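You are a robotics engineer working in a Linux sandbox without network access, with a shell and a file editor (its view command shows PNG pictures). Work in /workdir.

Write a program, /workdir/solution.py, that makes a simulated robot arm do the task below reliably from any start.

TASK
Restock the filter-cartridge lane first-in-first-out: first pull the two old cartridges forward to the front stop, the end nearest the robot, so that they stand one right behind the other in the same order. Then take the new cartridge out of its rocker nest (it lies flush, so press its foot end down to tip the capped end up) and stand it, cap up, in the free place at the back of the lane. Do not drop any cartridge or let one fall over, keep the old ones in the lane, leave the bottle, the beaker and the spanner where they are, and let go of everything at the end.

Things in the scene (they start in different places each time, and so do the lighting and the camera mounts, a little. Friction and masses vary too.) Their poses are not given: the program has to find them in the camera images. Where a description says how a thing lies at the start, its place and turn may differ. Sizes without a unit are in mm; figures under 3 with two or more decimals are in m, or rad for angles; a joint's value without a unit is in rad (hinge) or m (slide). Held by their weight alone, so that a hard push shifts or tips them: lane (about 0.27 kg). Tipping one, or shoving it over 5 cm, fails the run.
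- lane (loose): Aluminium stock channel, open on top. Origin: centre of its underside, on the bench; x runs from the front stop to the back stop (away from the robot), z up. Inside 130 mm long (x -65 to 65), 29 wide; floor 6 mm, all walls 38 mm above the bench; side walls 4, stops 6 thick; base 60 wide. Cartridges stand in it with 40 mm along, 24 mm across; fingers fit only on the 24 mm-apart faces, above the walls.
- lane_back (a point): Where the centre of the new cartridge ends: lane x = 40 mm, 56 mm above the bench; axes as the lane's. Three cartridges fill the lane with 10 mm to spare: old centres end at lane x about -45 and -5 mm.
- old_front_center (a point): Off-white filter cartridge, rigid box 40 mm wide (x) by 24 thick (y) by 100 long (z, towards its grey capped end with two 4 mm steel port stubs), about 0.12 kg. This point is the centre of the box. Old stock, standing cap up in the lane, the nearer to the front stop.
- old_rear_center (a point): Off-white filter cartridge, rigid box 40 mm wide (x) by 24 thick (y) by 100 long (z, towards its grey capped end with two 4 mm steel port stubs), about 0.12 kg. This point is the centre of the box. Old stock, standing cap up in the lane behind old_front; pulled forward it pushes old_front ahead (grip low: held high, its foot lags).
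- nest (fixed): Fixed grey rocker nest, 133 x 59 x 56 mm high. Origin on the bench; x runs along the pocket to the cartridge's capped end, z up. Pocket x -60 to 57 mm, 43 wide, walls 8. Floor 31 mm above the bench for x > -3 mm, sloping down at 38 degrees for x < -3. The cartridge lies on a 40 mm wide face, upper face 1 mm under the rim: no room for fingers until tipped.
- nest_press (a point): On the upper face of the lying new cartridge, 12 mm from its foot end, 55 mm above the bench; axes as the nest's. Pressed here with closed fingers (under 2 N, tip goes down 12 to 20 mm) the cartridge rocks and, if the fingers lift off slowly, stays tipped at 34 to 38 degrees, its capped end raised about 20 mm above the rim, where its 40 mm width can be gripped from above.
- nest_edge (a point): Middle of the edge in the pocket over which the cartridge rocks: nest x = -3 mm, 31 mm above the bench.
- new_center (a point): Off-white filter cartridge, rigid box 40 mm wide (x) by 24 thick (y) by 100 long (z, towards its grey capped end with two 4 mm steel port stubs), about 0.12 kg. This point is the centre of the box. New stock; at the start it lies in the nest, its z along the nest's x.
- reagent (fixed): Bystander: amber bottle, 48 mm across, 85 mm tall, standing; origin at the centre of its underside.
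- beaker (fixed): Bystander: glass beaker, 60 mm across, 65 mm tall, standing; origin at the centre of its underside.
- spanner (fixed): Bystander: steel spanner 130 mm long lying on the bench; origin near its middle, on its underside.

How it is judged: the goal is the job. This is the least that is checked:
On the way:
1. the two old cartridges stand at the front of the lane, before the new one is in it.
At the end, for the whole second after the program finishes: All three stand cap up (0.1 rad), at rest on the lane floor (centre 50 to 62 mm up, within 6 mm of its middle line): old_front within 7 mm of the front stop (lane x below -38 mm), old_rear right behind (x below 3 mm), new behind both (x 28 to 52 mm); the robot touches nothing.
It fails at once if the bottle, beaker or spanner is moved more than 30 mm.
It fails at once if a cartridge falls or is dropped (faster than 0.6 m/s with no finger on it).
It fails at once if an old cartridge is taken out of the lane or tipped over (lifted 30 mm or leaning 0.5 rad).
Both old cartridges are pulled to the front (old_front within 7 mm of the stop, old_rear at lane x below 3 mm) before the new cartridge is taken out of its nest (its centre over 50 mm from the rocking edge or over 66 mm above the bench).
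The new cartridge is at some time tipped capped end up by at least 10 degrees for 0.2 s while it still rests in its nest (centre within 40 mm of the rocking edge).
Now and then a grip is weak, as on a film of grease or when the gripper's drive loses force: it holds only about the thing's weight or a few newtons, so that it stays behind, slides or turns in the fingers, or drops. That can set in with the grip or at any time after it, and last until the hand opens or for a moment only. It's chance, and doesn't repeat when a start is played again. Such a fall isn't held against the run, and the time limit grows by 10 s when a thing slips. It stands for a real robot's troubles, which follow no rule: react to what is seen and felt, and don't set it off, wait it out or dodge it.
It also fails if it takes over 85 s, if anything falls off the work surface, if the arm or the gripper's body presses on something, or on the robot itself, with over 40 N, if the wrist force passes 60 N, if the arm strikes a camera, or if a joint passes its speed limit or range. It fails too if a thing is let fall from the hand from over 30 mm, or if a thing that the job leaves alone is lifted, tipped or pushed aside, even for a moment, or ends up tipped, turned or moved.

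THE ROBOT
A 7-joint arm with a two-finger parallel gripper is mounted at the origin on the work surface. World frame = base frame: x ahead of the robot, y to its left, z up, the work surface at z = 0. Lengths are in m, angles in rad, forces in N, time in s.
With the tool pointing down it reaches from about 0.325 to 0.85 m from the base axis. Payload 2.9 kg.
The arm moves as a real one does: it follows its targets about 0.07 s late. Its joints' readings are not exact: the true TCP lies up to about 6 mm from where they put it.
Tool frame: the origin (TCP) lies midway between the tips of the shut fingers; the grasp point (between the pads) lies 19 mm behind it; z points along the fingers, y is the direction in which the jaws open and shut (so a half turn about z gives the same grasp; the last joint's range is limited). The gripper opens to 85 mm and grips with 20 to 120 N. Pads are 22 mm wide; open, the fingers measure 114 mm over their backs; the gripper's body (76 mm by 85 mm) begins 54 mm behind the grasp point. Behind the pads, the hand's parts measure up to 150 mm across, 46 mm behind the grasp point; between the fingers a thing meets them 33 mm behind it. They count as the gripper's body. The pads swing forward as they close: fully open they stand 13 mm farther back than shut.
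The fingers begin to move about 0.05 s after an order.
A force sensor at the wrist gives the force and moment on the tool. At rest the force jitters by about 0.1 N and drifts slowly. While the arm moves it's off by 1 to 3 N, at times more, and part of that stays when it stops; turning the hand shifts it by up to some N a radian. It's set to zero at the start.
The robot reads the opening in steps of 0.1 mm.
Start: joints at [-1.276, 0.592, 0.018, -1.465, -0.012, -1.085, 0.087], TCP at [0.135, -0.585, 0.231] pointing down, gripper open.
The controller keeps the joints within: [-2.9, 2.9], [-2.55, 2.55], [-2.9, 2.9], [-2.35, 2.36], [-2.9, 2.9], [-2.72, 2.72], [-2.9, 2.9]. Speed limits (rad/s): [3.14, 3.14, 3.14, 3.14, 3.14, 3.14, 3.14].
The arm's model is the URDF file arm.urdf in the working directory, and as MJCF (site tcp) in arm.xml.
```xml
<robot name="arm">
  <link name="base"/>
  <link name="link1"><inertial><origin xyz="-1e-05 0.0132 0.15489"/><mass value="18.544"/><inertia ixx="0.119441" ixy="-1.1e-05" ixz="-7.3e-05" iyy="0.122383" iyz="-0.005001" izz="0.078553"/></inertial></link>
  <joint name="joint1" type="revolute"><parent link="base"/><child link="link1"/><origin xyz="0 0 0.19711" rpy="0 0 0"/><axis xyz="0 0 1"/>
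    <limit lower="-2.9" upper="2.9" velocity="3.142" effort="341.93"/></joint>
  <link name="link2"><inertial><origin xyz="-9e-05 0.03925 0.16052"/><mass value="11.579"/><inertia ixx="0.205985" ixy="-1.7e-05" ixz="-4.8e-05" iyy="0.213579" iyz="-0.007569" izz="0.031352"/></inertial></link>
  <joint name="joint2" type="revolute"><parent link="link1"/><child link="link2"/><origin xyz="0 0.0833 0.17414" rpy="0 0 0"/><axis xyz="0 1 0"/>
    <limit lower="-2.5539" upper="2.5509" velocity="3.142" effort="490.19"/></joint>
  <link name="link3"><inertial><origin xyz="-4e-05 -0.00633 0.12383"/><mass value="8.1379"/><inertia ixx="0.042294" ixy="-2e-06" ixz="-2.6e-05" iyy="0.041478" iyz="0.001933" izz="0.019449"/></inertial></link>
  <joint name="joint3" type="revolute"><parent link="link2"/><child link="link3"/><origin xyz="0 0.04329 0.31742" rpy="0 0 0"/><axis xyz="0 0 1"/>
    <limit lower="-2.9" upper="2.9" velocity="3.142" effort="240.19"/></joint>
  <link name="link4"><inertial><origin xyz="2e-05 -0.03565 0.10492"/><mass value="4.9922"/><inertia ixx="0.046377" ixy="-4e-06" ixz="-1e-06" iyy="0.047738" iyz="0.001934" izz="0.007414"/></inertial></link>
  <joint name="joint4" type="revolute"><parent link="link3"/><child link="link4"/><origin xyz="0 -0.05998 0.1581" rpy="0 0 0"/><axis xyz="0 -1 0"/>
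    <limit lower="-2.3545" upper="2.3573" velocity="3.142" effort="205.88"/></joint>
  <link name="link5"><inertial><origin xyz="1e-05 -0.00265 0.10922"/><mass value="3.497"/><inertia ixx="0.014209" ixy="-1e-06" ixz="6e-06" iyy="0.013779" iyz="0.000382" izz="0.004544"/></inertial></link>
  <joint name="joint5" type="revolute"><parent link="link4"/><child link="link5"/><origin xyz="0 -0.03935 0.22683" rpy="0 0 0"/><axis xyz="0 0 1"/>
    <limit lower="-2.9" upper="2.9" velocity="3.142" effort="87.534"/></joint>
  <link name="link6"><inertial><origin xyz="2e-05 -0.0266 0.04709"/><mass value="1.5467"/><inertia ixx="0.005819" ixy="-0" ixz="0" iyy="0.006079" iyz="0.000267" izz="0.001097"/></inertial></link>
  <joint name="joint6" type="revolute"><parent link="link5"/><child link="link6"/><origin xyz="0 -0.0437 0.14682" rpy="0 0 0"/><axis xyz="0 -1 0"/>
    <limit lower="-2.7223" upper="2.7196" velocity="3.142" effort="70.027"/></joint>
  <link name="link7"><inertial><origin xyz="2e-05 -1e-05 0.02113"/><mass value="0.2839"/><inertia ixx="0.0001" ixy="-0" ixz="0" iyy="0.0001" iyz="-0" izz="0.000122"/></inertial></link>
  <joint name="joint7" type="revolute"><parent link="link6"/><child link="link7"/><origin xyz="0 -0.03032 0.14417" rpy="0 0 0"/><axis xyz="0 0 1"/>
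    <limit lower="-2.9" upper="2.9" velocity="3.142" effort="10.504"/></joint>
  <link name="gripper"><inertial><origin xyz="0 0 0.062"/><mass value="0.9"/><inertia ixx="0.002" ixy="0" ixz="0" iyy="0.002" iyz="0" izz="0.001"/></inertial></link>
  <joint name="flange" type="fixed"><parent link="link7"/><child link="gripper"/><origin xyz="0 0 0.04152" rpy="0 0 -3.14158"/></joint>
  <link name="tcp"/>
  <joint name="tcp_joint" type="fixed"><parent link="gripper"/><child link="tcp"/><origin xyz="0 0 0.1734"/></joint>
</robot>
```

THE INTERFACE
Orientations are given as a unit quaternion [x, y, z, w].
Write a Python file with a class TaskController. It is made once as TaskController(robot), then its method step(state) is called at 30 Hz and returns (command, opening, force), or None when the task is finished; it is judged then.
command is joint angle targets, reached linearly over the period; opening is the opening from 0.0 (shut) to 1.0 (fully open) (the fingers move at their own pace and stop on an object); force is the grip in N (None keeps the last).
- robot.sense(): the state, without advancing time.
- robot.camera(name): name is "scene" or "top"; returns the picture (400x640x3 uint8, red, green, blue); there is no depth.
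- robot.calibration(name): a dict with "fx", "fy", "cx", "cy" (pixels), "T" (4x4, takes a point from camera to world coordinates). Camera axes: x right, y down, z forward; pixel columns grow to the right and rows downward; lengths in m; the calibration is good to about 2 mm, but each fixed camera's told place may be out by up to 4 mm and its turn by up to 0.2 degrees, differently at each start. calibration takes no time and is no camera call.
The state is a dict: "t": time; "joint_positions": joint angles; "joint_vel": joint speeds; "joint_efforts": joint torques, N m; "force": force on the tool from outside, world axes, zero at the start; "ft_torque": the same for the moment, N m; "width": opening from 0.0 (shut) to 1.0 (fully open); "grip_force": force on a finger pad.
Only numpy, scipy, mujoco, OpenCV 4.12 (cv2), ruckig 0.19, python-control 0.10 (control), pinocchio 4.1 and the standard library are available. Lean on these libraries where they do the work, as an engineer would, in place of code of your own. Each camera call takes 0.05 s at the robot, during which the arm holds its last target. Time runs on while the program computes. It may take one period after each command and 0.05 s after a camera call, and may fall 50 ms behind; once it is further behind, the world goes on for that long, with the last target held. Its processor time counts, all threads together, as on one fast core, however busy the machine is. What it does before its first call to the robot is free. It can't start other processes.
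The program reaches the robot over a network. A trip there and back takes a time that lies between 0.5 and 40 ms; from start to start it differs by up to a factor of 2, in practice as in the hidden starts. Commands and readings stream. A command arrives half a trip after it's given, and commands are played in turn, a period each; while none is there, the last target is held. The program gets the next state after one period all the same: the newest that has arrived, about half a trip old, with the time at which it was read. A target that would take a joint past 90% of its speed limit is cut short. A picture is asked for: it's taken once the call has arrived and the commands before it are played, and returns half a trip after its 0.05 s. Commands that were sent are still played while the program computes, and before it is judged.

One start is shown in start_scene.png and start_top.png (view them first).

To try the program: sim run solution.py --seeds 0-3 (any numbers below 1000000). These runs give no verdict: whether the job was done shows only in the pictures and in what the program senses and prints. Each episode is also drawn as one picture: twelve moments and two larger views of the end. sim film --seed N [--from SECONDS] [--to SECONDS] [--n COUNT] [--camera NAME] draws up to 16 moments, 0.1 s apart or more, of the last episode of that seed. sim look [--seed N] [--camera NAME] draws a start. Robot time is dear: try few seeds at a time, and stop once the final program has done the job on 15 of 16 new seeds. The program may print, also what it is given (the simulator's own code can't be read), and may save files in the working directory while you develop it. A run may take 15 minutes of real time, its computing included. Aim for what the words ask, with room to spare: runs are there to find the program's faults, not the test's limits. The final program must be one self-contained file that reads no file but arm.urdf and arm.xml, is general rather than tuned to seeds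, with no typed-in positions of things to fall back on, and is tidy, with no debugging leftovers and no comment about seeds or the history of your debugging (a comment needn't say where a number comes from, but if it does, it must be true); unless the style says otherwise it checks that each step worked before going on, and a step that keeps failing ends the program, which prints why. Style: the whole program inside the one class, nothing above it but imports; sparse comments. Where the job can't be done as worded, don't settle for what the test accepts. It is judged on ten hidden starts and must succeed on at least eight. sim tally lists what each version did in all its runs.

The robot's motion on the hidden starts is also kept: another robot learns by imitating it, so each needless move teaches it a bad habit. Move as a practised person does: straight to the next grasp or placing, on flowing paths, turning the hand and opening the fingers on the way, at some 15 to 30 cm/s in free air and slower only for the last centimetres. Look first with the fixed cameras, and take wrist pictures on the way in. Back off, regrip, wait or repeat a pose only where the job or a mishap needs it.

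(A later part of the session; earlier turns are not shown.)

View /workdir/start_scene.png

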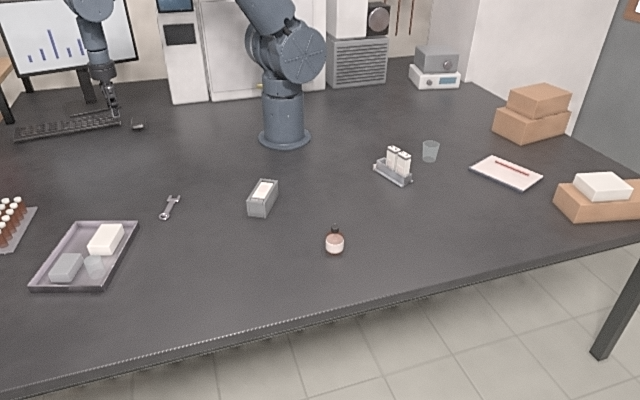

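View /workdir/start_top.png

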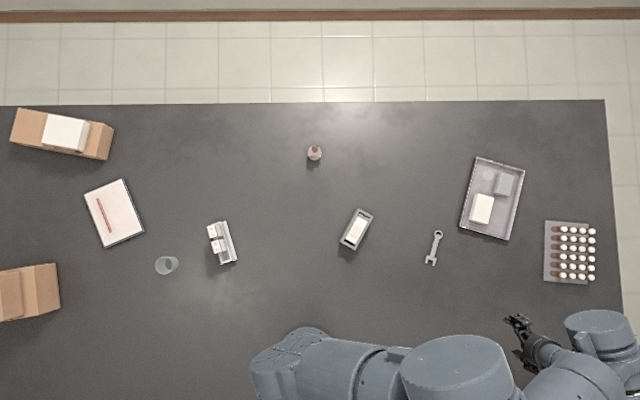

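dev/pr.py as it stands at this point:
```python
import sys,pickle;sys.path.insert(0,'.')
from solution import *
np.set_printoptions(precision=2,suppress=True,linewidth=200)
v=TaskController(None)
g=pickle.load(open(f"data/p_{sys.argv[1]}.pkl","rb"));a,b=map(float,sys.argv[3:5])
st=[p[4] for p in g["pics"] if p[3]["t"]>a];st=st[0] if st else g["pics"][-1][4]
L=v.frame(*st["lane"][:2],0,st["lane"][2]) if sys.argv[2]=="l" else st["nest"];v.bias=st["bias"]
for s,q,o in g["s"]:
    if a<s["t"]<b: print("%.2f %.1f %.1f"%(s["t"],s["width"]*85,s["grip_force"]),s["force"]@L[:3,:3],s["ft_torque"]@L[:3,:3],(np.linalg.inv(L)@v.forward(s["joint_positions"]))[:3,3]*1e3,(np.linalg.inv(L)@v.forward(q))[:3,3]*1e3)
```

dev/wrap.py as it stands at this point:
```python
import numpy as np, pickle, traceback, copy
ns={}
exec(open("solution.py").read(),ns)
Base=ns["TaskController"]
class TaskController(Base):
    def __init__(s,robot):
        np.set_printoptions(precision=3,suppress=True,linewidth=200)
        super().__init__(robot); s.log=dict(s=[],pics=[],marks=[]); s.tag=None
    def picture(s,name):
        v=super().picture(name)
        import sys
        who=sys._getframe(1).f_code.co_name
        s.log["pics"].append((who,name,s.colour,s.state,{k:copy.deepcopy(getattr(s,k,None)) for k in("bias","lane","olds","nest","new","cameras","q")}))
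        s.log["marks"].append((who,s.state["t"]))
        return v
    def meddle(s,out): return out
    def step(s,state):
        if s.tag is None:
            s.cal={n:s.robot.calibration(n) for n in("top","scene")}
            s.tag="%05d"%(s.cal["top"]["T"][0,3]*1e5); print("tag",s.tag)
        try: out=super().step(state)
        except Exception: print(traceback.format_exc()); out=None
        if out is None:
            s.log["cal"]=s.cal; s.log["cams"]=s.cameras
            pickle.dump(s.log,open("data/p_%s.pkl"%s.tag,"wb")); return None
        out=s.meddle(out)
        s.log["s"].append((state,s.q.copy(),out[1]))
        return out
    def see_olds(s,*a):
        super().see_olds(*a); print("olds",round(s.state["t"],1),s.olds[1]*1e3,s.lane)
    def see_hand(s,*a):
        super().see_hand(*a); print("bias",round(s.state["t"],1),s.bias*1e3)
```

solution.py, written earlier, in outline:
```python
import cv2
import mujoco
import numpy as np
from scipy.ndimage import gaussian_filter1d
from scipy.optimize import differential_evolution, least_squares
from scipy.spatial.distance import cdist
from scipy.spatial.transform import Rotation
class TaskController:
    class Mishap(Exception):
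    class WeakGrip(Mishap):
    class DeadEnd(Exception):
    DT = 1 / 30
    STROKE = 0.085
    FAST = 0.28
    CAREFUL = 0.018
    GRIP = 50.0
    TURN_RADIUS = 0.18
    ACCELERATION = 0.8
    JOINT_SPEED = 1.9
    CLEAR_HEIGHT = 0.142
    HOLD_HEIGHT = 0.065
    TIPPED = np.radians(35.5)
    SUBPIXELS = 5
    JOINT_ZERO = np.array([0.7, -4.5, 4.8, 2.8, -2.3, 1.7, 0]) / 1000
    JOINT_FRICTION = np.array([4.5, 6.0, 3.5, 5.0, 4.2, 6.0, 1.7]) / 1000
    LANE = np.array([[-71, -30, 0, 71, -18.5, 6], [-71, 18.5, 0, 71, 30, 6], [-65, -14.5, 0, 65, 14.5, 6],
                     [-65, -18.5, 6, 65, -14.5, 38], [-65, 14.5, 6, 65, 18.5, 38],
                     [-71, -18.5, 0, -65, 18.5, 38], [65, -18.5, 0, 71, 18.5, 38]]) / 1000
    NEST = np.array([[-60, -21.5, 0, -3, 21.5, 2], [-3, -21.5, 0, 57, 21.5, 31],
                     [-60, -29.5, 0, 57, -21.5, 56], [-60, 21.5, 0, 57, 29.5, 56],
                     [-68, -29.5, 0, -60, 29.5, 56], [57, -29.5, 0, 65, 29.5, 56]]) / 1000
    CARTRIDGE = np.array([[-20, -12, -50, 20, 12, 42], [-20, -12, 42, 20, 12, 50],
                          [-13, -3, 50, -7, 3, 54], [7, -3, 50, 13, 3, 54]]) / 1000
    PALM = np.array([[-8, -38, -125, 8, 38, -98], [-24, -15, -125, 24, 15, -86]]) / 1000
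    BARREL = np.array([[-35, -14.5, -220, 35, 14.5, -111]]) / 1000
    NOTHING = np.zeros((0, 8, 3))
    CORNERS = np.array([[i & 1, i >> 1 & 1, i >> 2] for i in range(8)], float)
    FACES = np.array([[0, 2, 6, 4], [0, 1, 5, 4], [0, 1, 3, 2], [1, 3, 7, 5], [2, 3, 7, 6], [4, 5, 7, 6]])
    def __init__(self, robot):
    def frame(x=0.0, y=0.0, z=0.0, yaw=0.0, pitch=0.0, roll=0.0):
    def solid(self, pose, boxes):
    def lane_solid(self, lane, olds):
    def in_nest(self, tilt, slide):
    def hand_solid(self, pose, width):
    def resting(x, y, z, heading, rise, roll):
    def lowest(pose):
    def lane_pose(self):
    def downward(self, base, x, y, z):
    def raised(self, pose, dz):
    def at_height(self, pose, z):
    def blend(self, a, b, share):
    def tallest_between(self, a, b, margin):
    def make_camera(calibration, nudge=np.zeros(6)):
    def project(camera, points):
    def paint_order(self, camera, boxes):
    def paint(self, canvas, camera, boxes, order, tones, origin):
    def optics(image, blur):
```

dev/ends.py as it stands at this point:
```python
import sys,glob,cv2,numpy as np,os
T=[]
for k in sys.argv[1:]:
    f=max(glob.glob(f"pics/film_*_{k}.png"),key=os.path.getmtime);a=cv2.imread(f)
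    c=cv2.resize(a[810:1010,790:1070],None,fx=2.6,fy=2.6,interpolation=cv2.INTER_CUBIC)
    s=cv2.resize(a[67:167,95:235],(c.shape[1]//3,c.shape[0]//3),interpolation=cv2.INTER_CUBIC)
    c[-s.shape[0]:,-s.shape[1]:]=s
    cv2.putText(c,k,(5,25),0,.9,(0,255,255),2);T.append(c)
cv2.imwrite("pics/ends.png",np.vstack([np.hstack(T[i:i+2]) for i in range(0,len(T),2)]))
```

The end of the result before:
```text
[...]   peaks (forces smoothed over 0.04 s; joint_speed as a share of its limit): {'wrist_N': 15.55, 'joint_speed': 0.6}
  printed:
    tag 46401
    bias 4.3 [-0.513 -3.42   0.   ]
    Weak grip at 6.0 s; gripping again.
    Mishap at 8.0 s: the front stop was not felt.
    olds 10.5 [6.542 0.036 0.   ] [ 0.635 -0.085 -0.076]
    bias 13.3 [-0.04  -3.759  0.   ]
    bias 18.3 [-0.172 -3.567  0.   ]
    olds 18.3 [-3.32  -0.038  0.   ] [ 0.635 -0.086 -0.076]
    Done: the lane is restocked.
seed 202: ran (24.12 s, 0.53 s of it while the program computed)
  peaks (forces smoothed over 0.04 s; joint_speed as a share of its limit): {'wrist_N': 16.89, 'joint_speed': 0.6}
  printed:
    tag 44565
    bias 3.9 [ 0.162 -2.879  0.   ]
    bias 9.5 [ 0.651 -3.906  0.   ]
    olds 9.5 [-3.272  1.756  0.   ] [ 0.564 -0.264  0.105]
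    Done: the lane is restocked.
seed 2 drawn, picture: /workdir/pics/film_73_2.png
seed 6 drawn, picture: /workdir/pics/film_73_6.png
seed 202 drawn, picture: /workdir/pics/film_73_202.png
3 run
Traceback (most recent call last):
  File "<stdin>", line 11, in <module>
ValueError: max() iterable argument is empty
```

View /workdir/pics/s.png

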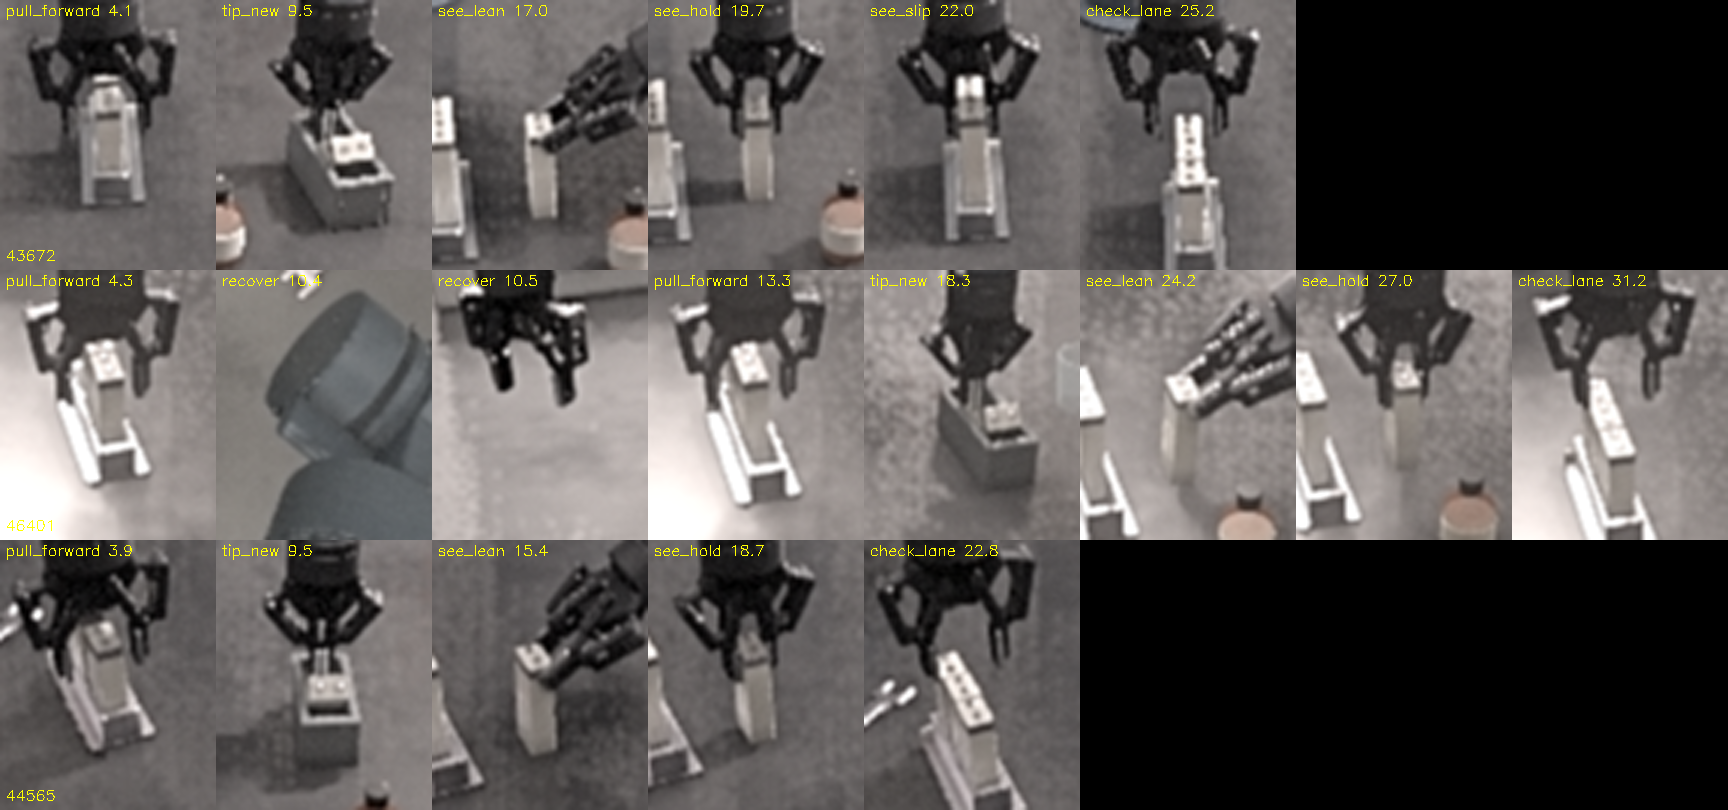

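```bash
cd /workdir && python dev/pr.py 43672 l 21.5 22.1 | cut -c1-110; python dev/t13.py | grep "43672\|44565\|46401\|43110\|43386\|46016"; python - <<'E'
import pickle
g=pickle.load(open("/workdir/data/p_43672.pkl","rb"))
for p in g["pics"][2:]: print(p[0],(p[4]["bias"]*1e3).round(1),(p[4]["lane"]*1e3).round(1))
E
```

```text
21.52 23.3 48.8 [ 0.15 -0.08 -1.54] [-0.02  0.    0.  ] [ 33.48  -0.88 108.26] [ 33.9   -0.   105.67]
21.55 23.3 48.8 [ 0.17 -0.36 -1.49] [-0.04 -0.01  0.  ] [ 33.66  -0.83 107.49] [ 33.9   -0.   104.84]
21.58 23.3 48.8 [-0.15 -0.42 -1.38] [-0.02 -0.   -0.  ] [ 33.82  -0.48 106.74] [ 33.9  -0.  104. ]
21.62 23.3 48.8 [-0.09  0.04 -1.38] [ 0.   -0.01  0.01] [ 33.92  -0.01 105.97] [ 33.9   -0.   103.17]
21.65 23.3 48.8 [-0.13 -0.07 -1.1 ] [ 0.01 -0.02  0.01] [ 33.97   0.38 105.18] [ 33.9   -0.   102.34]
21.68 23.3 48.8 [-0.25 -0.08 -0.89] [ 0.01 -0.01  0.01] [ 33.95   0.66 104.38] [ 33.9  -0.  101.5]
21.72 23.3 48.8 [-0.24 -0.42 -0.83] [ 0.01 -0.01  0.  ] [ 33.91   0.86 103.54] [ 33.9   -0.   100.67]
21.75 23.3 48.8 [-0.13 -0.28 -1.2 ] [-0.01 -0.    0.  ] [ 33.87   1.03 102.71] [33.9  -0.   99.79]
21.78 23.3 48.8 [ 0.05 -0.27 -1.46] [ 0.01 -0.    0.01] [ 33.82   1.23 101.85] [33.91 -0.   98.74]
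21.82 23.3 50.7 [-1.21 -0.21 11.43] [0.16 0.38 0.02] [ 33.96   1.22 101.23] [ 33.91  -0.   101.83]
21.85 23.3 50.9 [-3.12  0.64 14.64] [0.48 0.91 0.04] [ 34.18   1.17 101.08] [ 33.91  -0.   101.83]
21.88 23.3 49.5 [ 2.75 -2.71  0.05] [-0.53 -0.42  0.01] [ 34.45   1.05 100.5 ] [ 33.91  -0.   102.1 ]
pull_forward [0. 0. 0.] [ 564.8  -93.4 -247.3]
tip_new [ 1.6 -1.8  0. ] [ 564.8  -93.4 -247.3]
see_lean [ 2.1 -1.7  0. ] [ 565.3  -93.5 -247.3]
see_hold [ 2.1 -1.7  0. ] [ 565.3  -93.5 -247.3]
see_slip [ 1.7 -1.5  0. ] [ 565.3  -93.5 -247.3]
check_lane [ 1.9 -0.8  0. ] [ 565.1  -93.4 -247.3]
Traceback (most recent call last):
  File "/workdir/dev/t13.py", line 15, in <module>
    p,_=v.fit([view],lambda p,_:(v.NOTHING,things,hand+p),np.zeros(3),[.004,.004,0],(1.5,1,.5,0,0))
        ~~~~~^^^^^^^^^^^^^^^^^^^^^^^^^^^^^^^^^^^^^^^^^^^^^^^^^^^^^^^^^^^^^^^^^^^^^^^^^^^^^^^^^^^^^^
  File "/workdir/solution.py", line 265, in fit
    J, residual, cost = self.compare(camera, grey, lambda p: scene(p, i), x, steps, blur, window)
                        ~~~~~~~~~~~~^^^^^^^^^^^^^^^^^^^^^^^^^^^^^^^^^^^^^^^^^^^^^^^^^^^^^^^^^^^^^
  File "/workdir/solution.py", line 206, in compare
    low = np.clip(uv.min(0).astype(int) - 5, 0, np.array(grey.shape[::-1]) - 9)
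                  ~~~~~~^^^
ValueError: zero-size array to reduction operation minimum which has no identity
```

```bash
cd /workdir && cat > dev/t15.py <<'E'
import sys,pickle,glob,os;sys.path.insert(0,'.')
from solution import *
np.set_printoptions(precision=1,suppress=True,linewidth=220)
v=TaskController(None)
for f in sorted(glob.glob("data/p_*.pkl"),key=os.path.getmtime)[-10:]:
    g=pickle.load(open(f,"rb"))
    i=max(k for k,p in enumerate(g["pics"]) if p[0]=="see_hold");t0=g["pics"][i][3]["t"];a=g["pics"][i+1][4];v.bias=a["bias"]
    Li=np.linalg.inv(v.frame(*a["lane"][:2],0,a["lane"][2]))
    R=np.array([np.r_[(Li@v.forward(s["joint_positions"]))[:3,3],(Li@v.forward(q))[:3,3]]*1e3 for s,q,o in g["s"] if s["t"]>t0])
    k=next(k for k in range(20,len(R)) if R[k,2]<102.3 and abs(R[k,1])<8)
    print(f[7:12],np.sign(R[0,1]),(R[:,1]-R[:,4])[k-14:k+16:2]*np.sign(R[0,1]))
E
python dev/t15.py
```

```text
42704 -1.0 [-0.9 -0.5  0.4  0.9  0.6  0.7  0.7  0.5  0.6  0.5 -0.2 -0.6 -0.3 -0.4 -0.6]
45303 1.0 [ 0.4 -0.5 -0.5 -0.5 -0.6 -0.6 -0.7 -0.7 -0.8 -0.8 -0.4  0.6  1.2  1.4  1.5]
43516 -1.0 [ 0.4 -0.2 -0.2 -0.2 -0.2 -0.1 -0.1 -0.  -0.1 -0.  -0.2 -0.3 -0.2 -0.2 -0.2]
46016 1.0 [ 0.3 -0.1 -0.2 -0.3 -0.4 -0.5 -0.6 -0.7 -0.7 -0.8  0.1  1.3  1.6  1.1  0.9]
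43386 -1.0 [-0.5 -0.3  0.5  0.8  0.6  0.5  0.4  0.3  0.3  0.1 -0.   0.   0.1  0.1  0. ]
43110 1.0 [ 1.   1.1  0.9  0.6  0.4  0.4  0.3  0.3  0.3  0.2  0.   0.   0.1  0.1 -0. ]
44207 1.0 [ 0.3 -0.7 -0.9 -0.9 -1.  -1.  -1.  -1.1 -1.1 -0.9 -0.   0.6  0.7  0.6  0.6]
44565 1.0 [ 1.4  1.   0.8  0.5  0.4  0.2  0.2  0.2  0.2 -0.  -0.3 -0.3 -0.2 -0.2 -0.3]
43672 1.0 [ 0.2 -0.8 -0.9 -0.9 -0.5  0.4  0.9  1.2  1.2  1.8  1.6  2.1  1.4  1.   1.5]
46401 1.0 [ 0.5 -0.1 -0.2 -0.1 -0.2 -0.3 -0.2 -0.3 -0.3 -0.4 -0.5 -0.5 -0.5 -0.5 -0.5]
```

```bash
cd /workdir && md5sum solution.py && sed -i 's/a\[810:1010,790:1070\]/a[810:1010,760:1070]/; s/a\[67:167,95:235\]/a[67:167,80:235]/' dev/ends.py && sim run solution.py --seeds 300-303; python dev/ends.py 300 301 302 303
```

View /workdir/pics/ends.png

```text
4267ab67d3445d23ed5107764d949905  solution.py
seed 300: ran (26.46 s, 0.42 s of it while the program computed)
  peaks (forces smoothed over 0.04 s; joint_speed as a share of its limit): {'wrist_N': 12.58, 'joint_speed': 0.6}
  printed:
    Weak grip at 13.3 s; gripping again.
    Done: the lane is restocked.
seed 301: ran (27.28 s, 0.45 s of it while the program computed)
  peaks (forces smoothed over 0.04 s; joint_speed as a share of its limit): {'wrist_N': 16.79, 'joint_speed': 0.6}
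  printed:
    Done: the lane is restocked.
seed 302: ran (24.35 s, 0.42 s of it while the program computed)
  peaks (forces smoothed over 0.04 s; joint_speed as a share of its limit): {'wrist_N': 14.76, 'joint_speed': 0.6}
  printed:
    Done: the lane is restocked.
seed 303: ran (25.92 s, 0.42 s of it while the program computed)
  peaks (forces smoothed over 0.04 s; joint_speed as a share of its limit): {'wrist_N': 9.05, 'joint_speed': 0.6}
  printed:
    Done: the lane is restocked.
seed 300 drawn, picture: /workdir/pics/film_77_300.png
seed 301 drawn, picture: /workdir/pics/film_77_301.png
seed 302 drawn, picture: /workdir/pics/film_77_302.png
seed 303 drawn, picture: /workdir/pics/film_77_303.png
4 run
```

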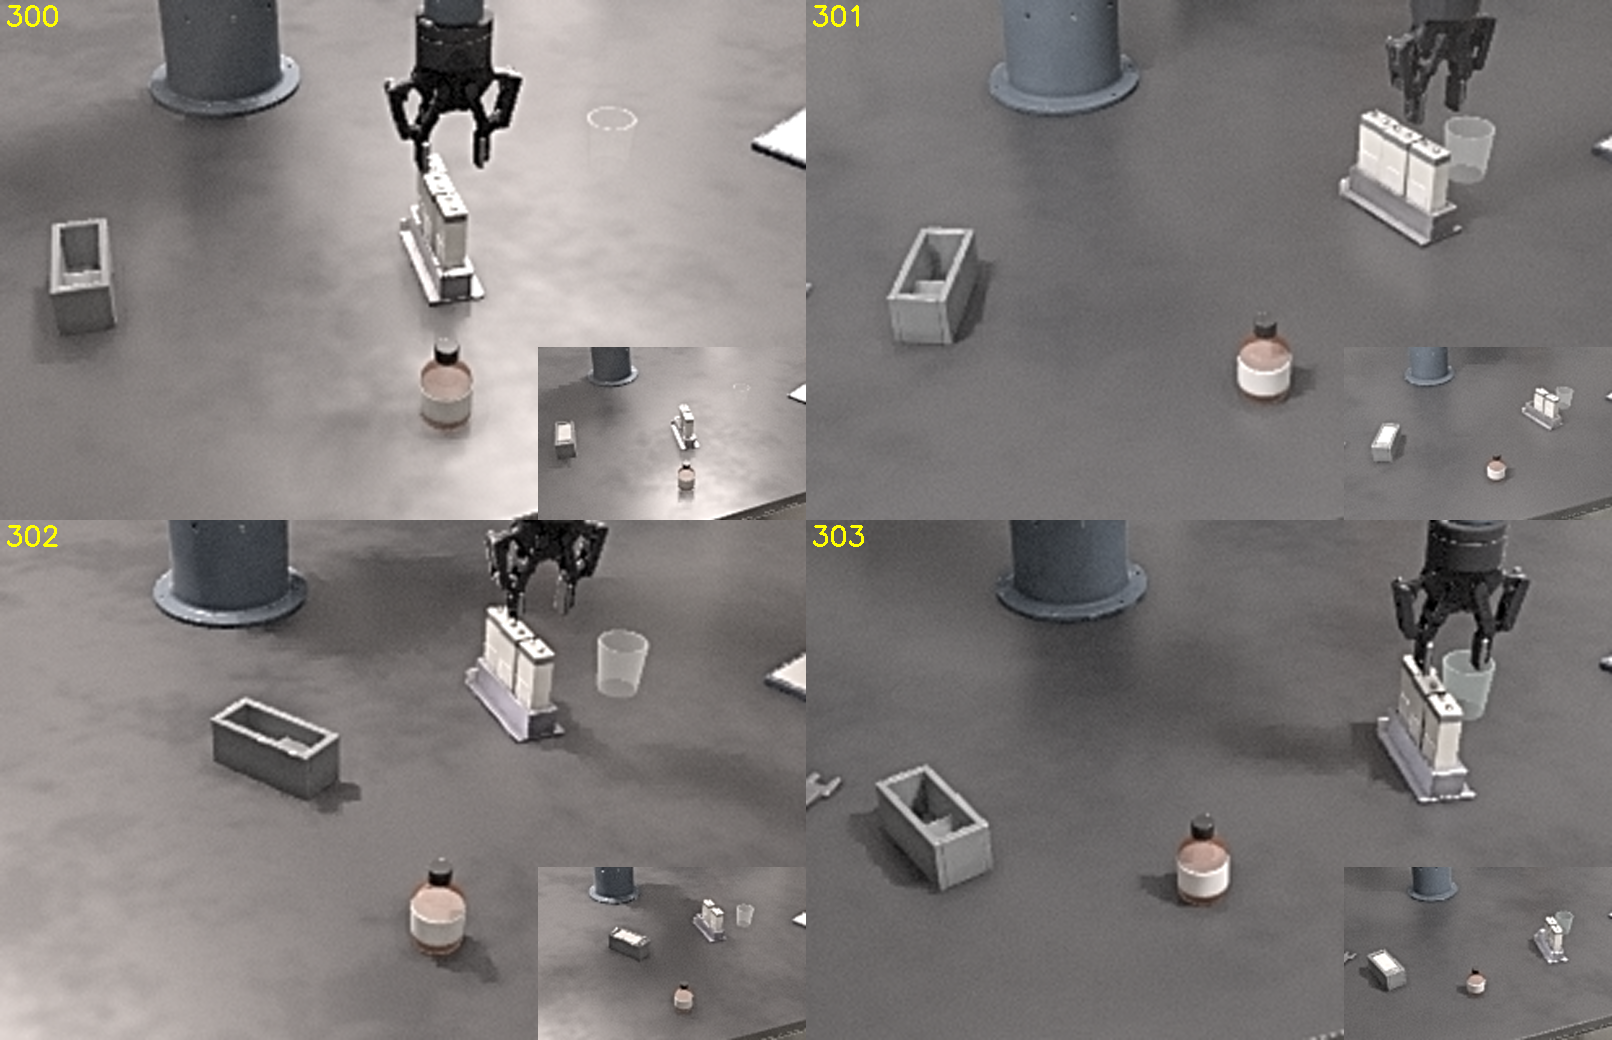

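```bash
cd /workdir && sim run solution.py --seeds 304-307; python dev/ends.py 304 305 306 307
```

View /workdir/pics/ends.png

```text
seed 304: ran (23.67 s, 0.41 s of it while the program computed)
  peaks (forces smoothed over 0.04 s; joint_speed as a share of its limit): {'wrist_N': 12.69, 'joint_speed': 0.6}
  printed:
    Done: the lane is restocked.
seed 305: ran (24.82 s, 0.5 s of it while the program computed)
  peaks (forces smoothed over 0.04 s; joint_speed as a share of its limit): {'wrist_N': 9.3, 'joint_speed': 0.6}
  printed:
    Weak grip at 6.0 s; gripping again.
    Done: the lane is restocked.
seed 306: ran (38.19 s, 2.98 s of it while the program computed)
  peaks (forces smoothed over 0.04 s; joint_speed as a share of its limit): {'wrist_N': 12.36, 'joint_speed': 0.6}
  printed:
    Weak grip at 20.9 s; gripping again.
    Weak grip at 22.6 s; gripping again.
    Weak grip at 24.1 s; gripping again.
    Mishap at 24.6 s: the grip stays weak.
    Done: the lane is restocked.
seed 307: ran (23.71 s, 0.47 s of it while the program computed)
  peaks (forces smoothed over 0.04 s; joint_speed as a share of its limit): {'wrist_N': 16.85, 'joint_speed': 0.6}
  printed:
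    Done: the lane is restocked.
seed 304 drawn, picture: /workdir/pics/film_81_304.png
seed 305 drawn, picture: /workdir/pics/film_81_305.png
seed 306 drawn, picture: /workdir/pics/film_81_306.png
seed 307 drawn, picture: /workdir/pics/film_81_307.png
4 run
```

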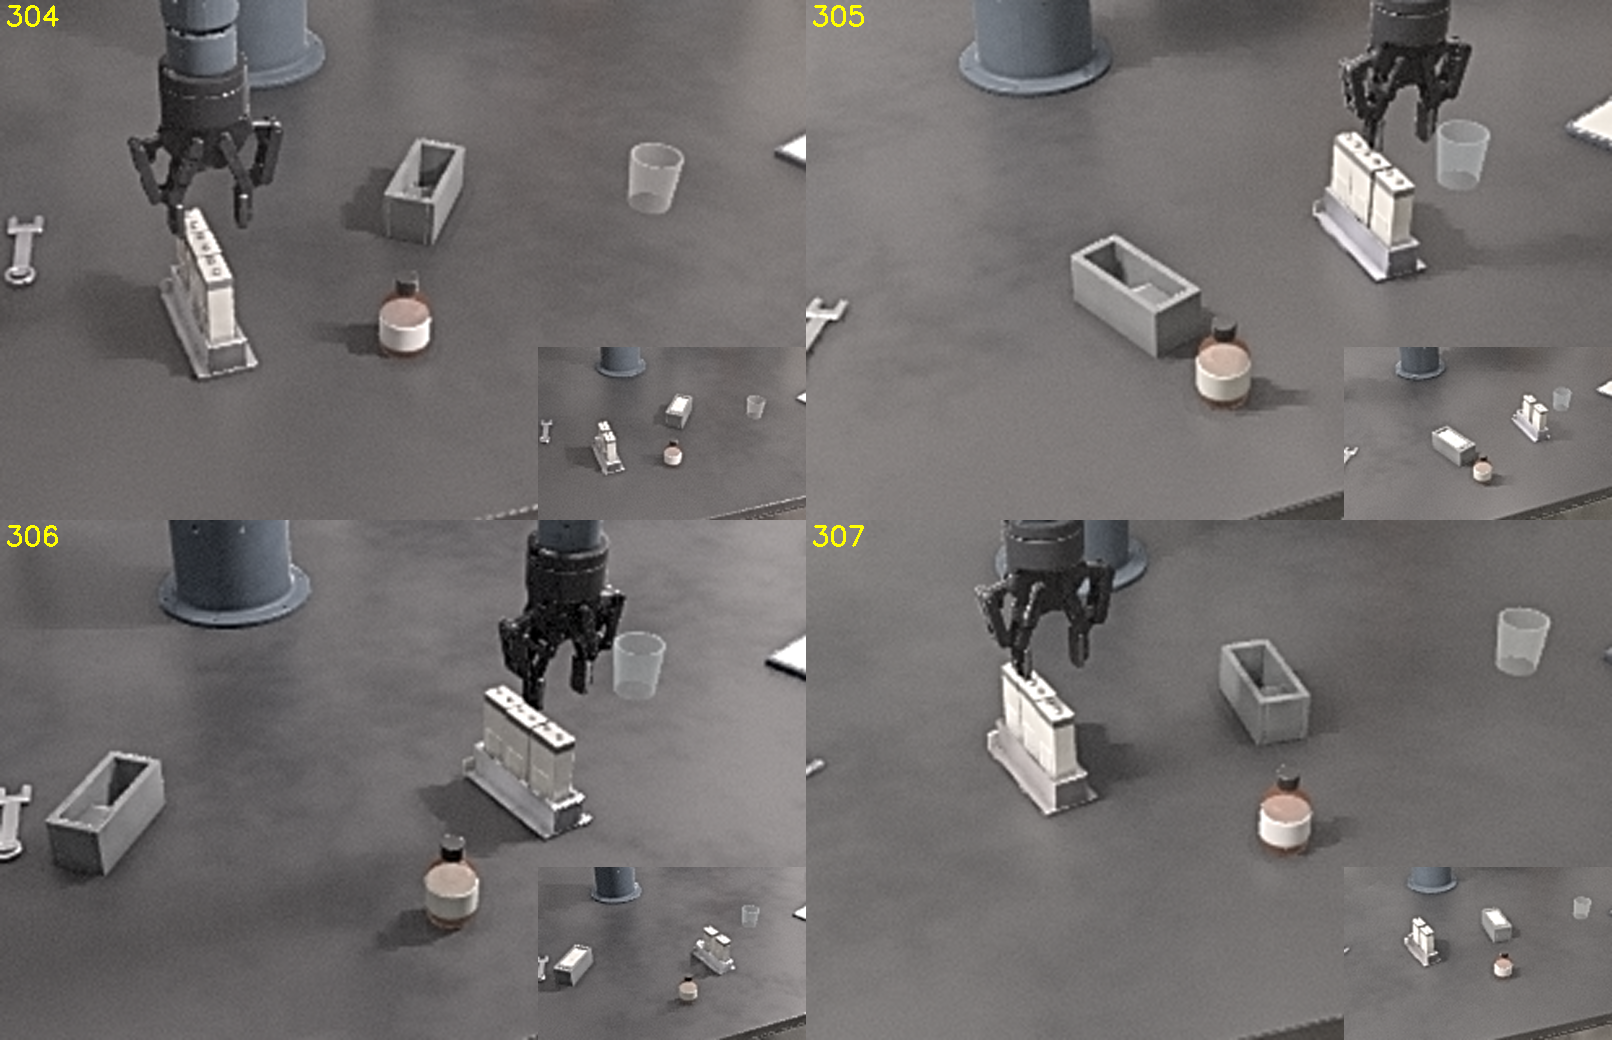

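```bash
cd /workdir && sim run solution.py --seeds 308-311; python dev/ends.py 308 309 310 311; sim run dev/wrap.py --seeds 306
```

View /workdir/pics/ends.png

```text
seed 308: ran (23.88 s, 0.46 s of it while the program computed)
  peaks (forces smoothed over 0.04 s; joint_speed as a share of its limit): {'wrist_N': 10.92, 'joint_speed': 0.6}
  printed:
    Done: the lane is restocked.
seed 309: ran (24.58 s, 0.47 s of it while the program computed)
  peaks (forces smoothed over 0.04 s; joint_speed as a share of its limit): {'wrist_N': 23.17, 'joint_speed': 0.6}
  printed:
    Done: the lane is restocked.
seed 310: ran (24.05 s, 0.43 s of it while the program computed)
  peaks (forces smoothed over 0.04 s; joint_speed as a share of its limit): {'wrist_N': 9.63, 'joint_speed': 0.6}
  printed:
    Done: the lane is restocked.
seed 311: ran (23.52 s, 0.46 s of it while the program computed)
  peaks (forces smoothed over 0.04 s; joint_speed as a share of its limit): {'wrist_N': 7.76, 'joint_speed': 0.6}
  printed:
    Done: the lane is restocked.
seed 308 drawn, picture: /workdir/pics/film_85_308.png
seed 309 drawn, picture: /workdir/pics/film_85_309.png
seed 310 drawn, picture: /workdir/pics/film_85_310.png
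seed 311 drawn, picture: /workdir/pics/film_85_311.png
4 run
seed 306: ran (25.67 s, 0.53 s of it while the program computed)
  peaks (forces smoothed over 0.04 s; joint_speed as a share of its limit): {'wrist_N': 12.71, 'joint_speed': 0.6}
  printed:
    tag 46546
    bias 5.0 [-2.237 -3.626  0.   ]
    bias 11.1 [-2.369 -2.998  0.   ]
    olds 11.1 [-3.646 -0.556  0.   ] [0.606 0.163 0.217]
    Done: the lane is restocked.
seed 306 drawn, picture: /workdir/pics/film_86_306.png
1 run
```

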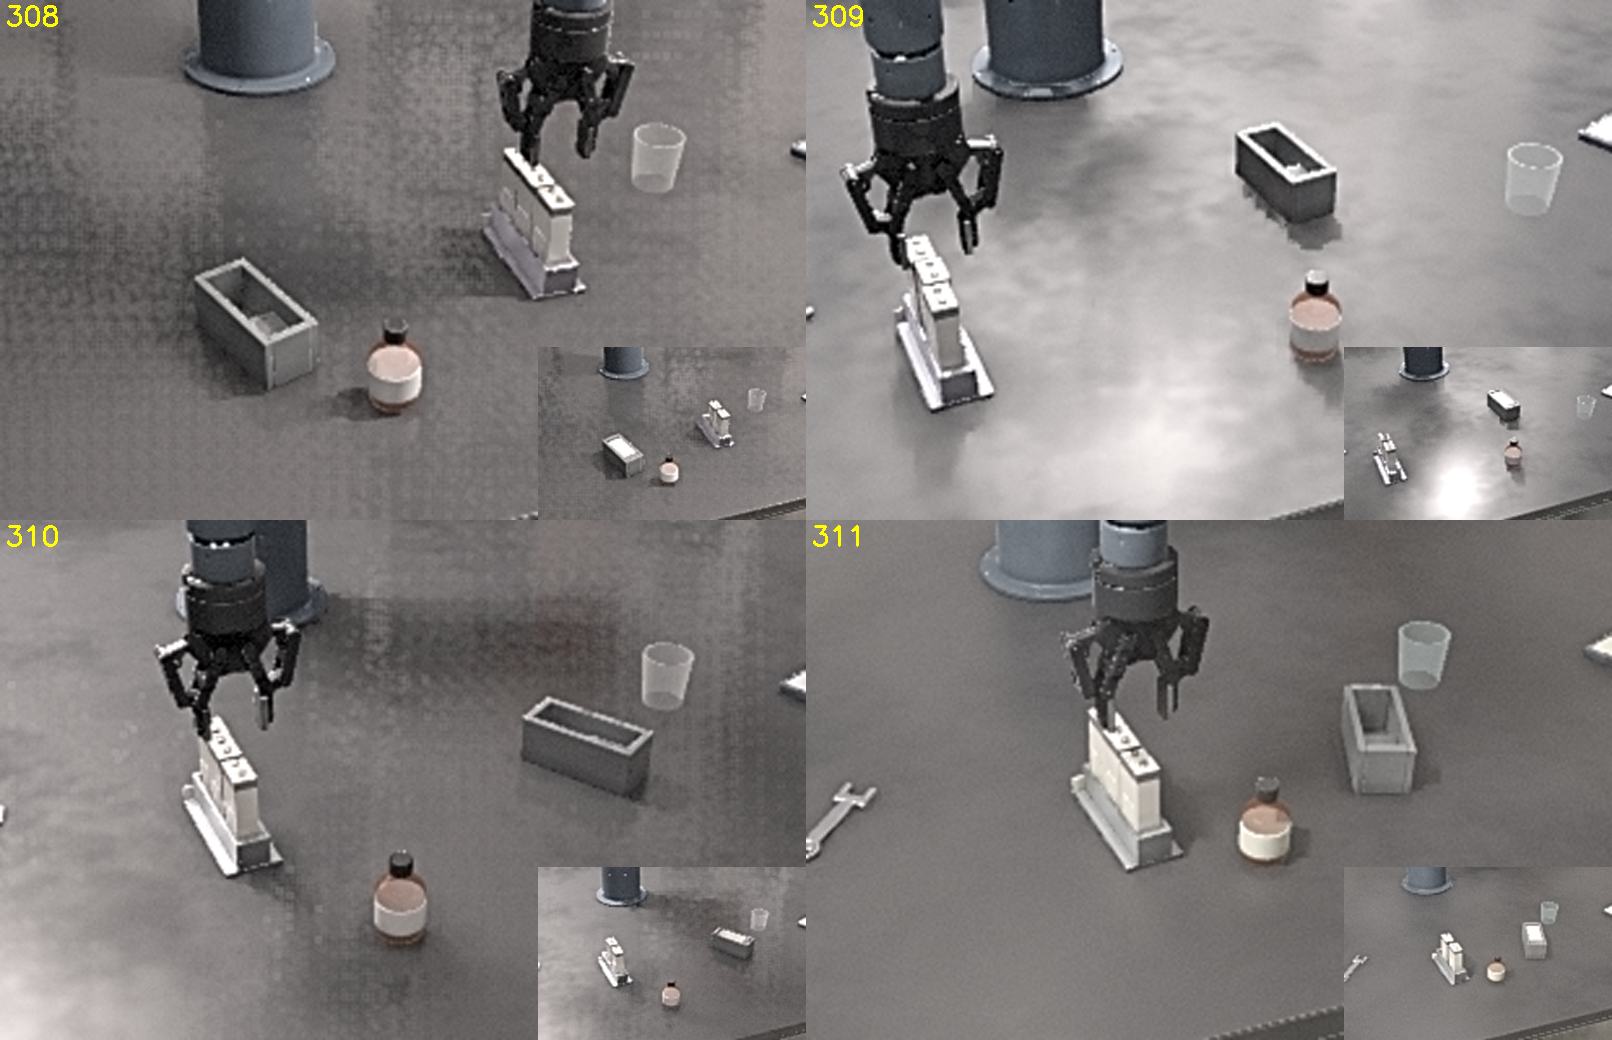

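```bash
cd /workdir && sim run solution.py --seeds 312-315; python dev/ends.py 312 313 314 315
```

View /workdir/pics/ends.png

```text
seed 312: ran (23.61 s, 0.4 s of it while the program computed)
  peaks (forces smoothed over 0.04 s; joint_speed as a share of its limit): {'wrist_N': 17.38, 'joint_speed': 0.6}
  printed:
    Done: the lane is restocked.
seed 313: ran (24.07 s, 0.46 s of it while the program computed)
  peaks (forces smoothed over 0.04 s; joint_speed as a share of its limit): {'wrist_N': 8.28, 'joint_speed': 0.6}
  printed:
    Done: the lane is restocked.
seed 314: ran (23.51 s, 0.43 s of it while the program computed)
  peaks (forces smoothed over 0.04 s; joint_speed as a share of its limit): {'wrist_N': 16.07, 'joint_speed': 0.6}
  printed:
    Done: the lane is restocked.
seed 315: ran (23.78 s, 0.47 s of it while the program computed)
  peaks (forces smoothed over 0.04 s; joint_speed as a share of its limit): {'wrist_N': 7.11, 'joint_speed': 0.6}
  printed:
    Done: the lane is restocked.
seed 312 drawn, picture: /workdir/pics/film_90_312.png
seed 313 drawn, picture: /workdir/pics/film_90_313.png
seed 314 drawn, picture: /workdir/pics/film_90_314.png
seed 315 drawn, picture: /workdir/pics/film_90_315.png
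4 run
```

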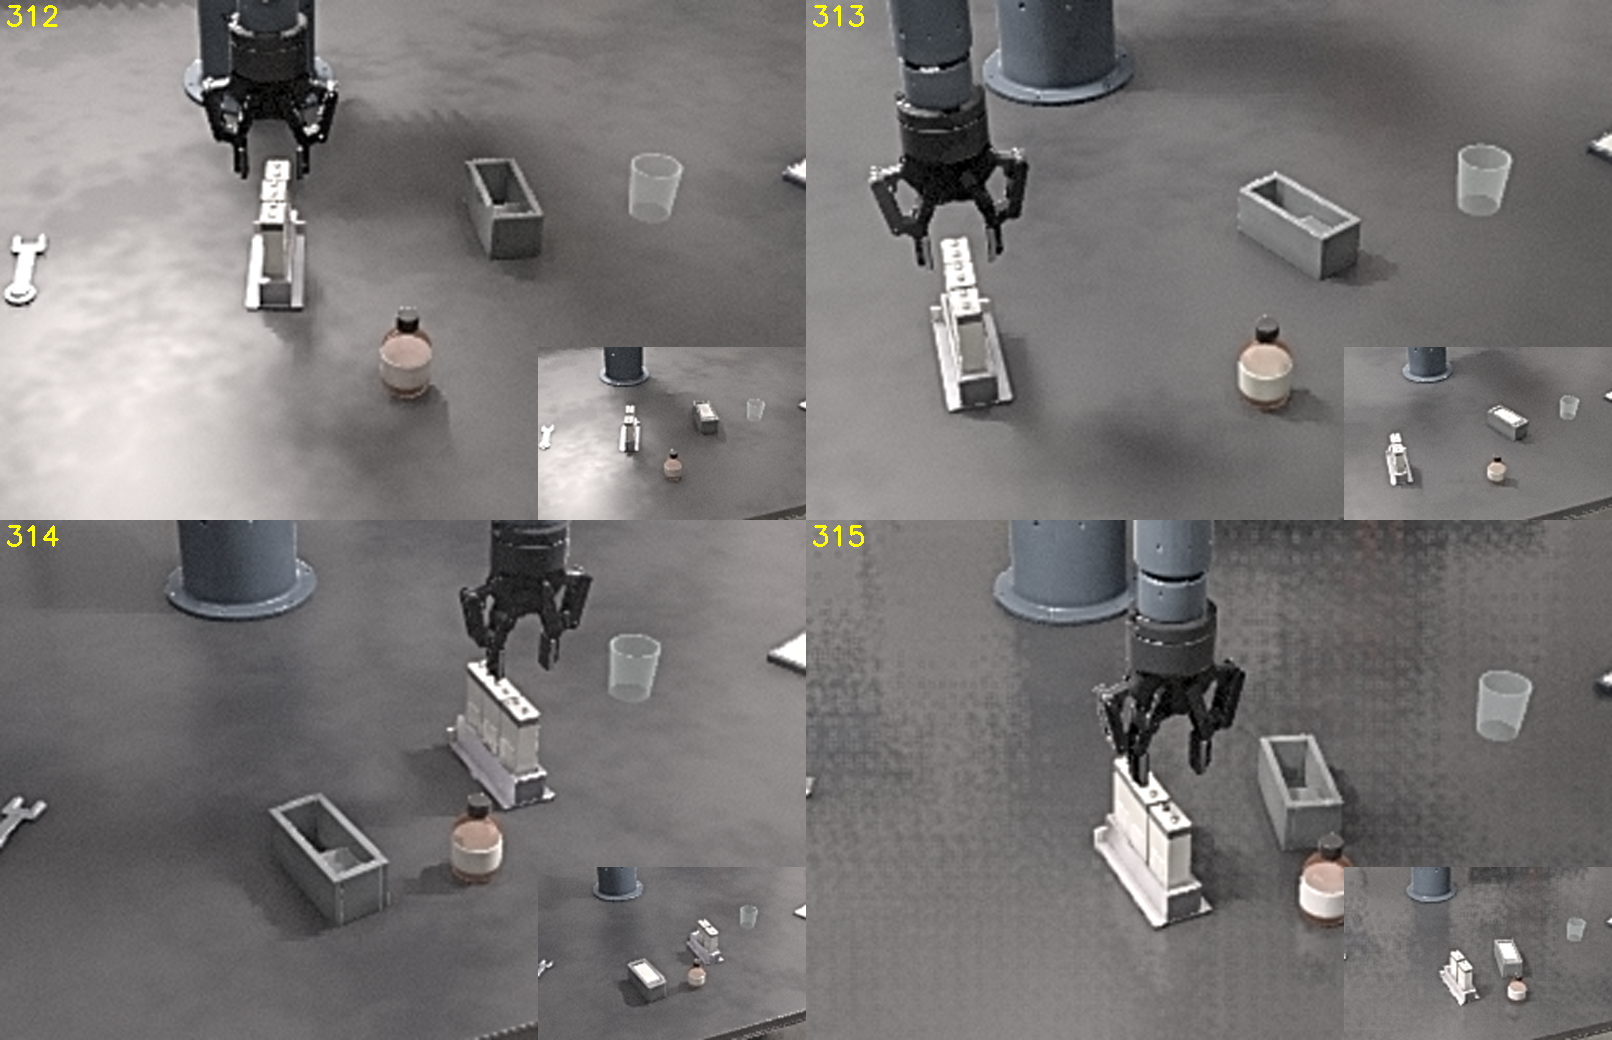

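```bash
cd /workdir && md5sum solution.py; sim tally; grep -n "#" solution.py; grep -n -i "dbg\|todo\|open(\|pickle" solution.py; wc -l solution.py; python - <<'E'
import re
s=open('/workdir/solution.py').read()
print([n for n in re.findall(r'def (\w+)',s)+re.findall(r'(?m)^    ([A-Z_]+) =',s) if len(re.findall(r'\b'+n+r'\b',s))<2])
E
```

View /workdir/pics/film_90_314.png

```text
4267ab67d3445d23ed5107764d949905  solution.py
versions 1-5: 31 runs
version 6, dev/touch.py: 4 runs, on seeds 0-3; peak wrist force 21 N, highest fall 0 mm
version 7, dev/meddle.py: 4 runs, on seeds 0-3; peak wrist force 24 N, highest fall 44 mm
version 8, dev/meddle.py: 6 runs, on seeds 2-4,6; peak wrist force 32 N, highest fall 51 mm
version 9, dev/meddle.py: 3 runs, on seeds 0-2; peak wrist force 19 N, highest fall 39 mm
version 10, solution.py: 4 runs, on seeds 100-103; peak wrist force 36 N, highest fall 0 mm
version 11, dev/wrap.py: 6 runs, on seeds 100,102,104-106; peak wrist force 18 N, highest fall 0 mm
version 12, dev/meddle.py: 3 runs, on seeds 2,100,102; peak wrist force 32 N, highest fall 1 mm
version 13, dev/meddle.py: 4 runs, on seeds 0,2; peak wrist force 15 N, highest fall 56 mm
version 14, solution.py: 4 runs, on seeds 200-203; peak wrist force 14 N, highest fall 0 mm
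version 15, dev/wrap.py: 2 runs, on seeds 202,306; peak wrist force 13 N, highest fall 1 mm
version 16, dev/meddle.py: 3 runs, on seeds 2,6,202; peak wrist force 17 N, highest fall 0 mm
version 17, solution.py as it stands: 16 runs, on seeds 300-315; peak wrist force 23 N, highest fall 0 mm
35:    # The arm's zero errors and friction lag in rad, measured by touching the bench and watching the hand.
39:    # Boxes as (low corner, high corner) in the frame of the thing.
65:    # ---- geometry
150:    # ---- vision
358:        # Each camera gets a position of its own for a thing; their disagreement then corrects the cameras.
526:        # Ways to rest, as (trust, range of height, of rise, of roll); the freer ones must fit clearly better.
563:    # ---- arm
682:                # The cartridge may have slid down in the fingers and would land early.
769:    # ---- the job
779:            # The wrist moment is far quieter than the force. A cartridge that turns in the fingers
780:            # drags its foot and pushes the hand up.
1125 solution.py
['__init__']
```

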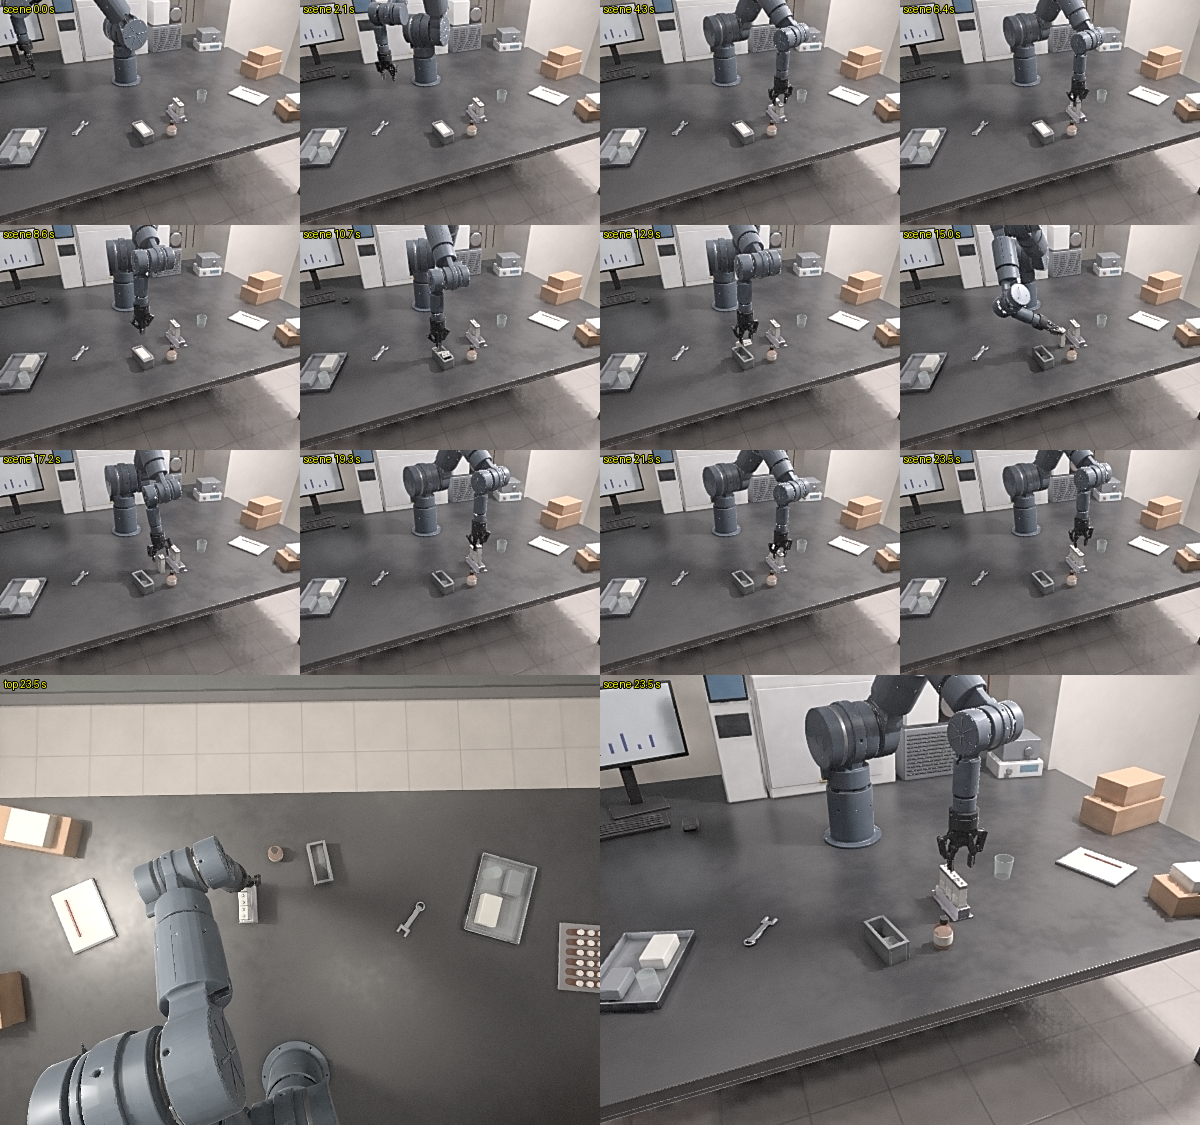

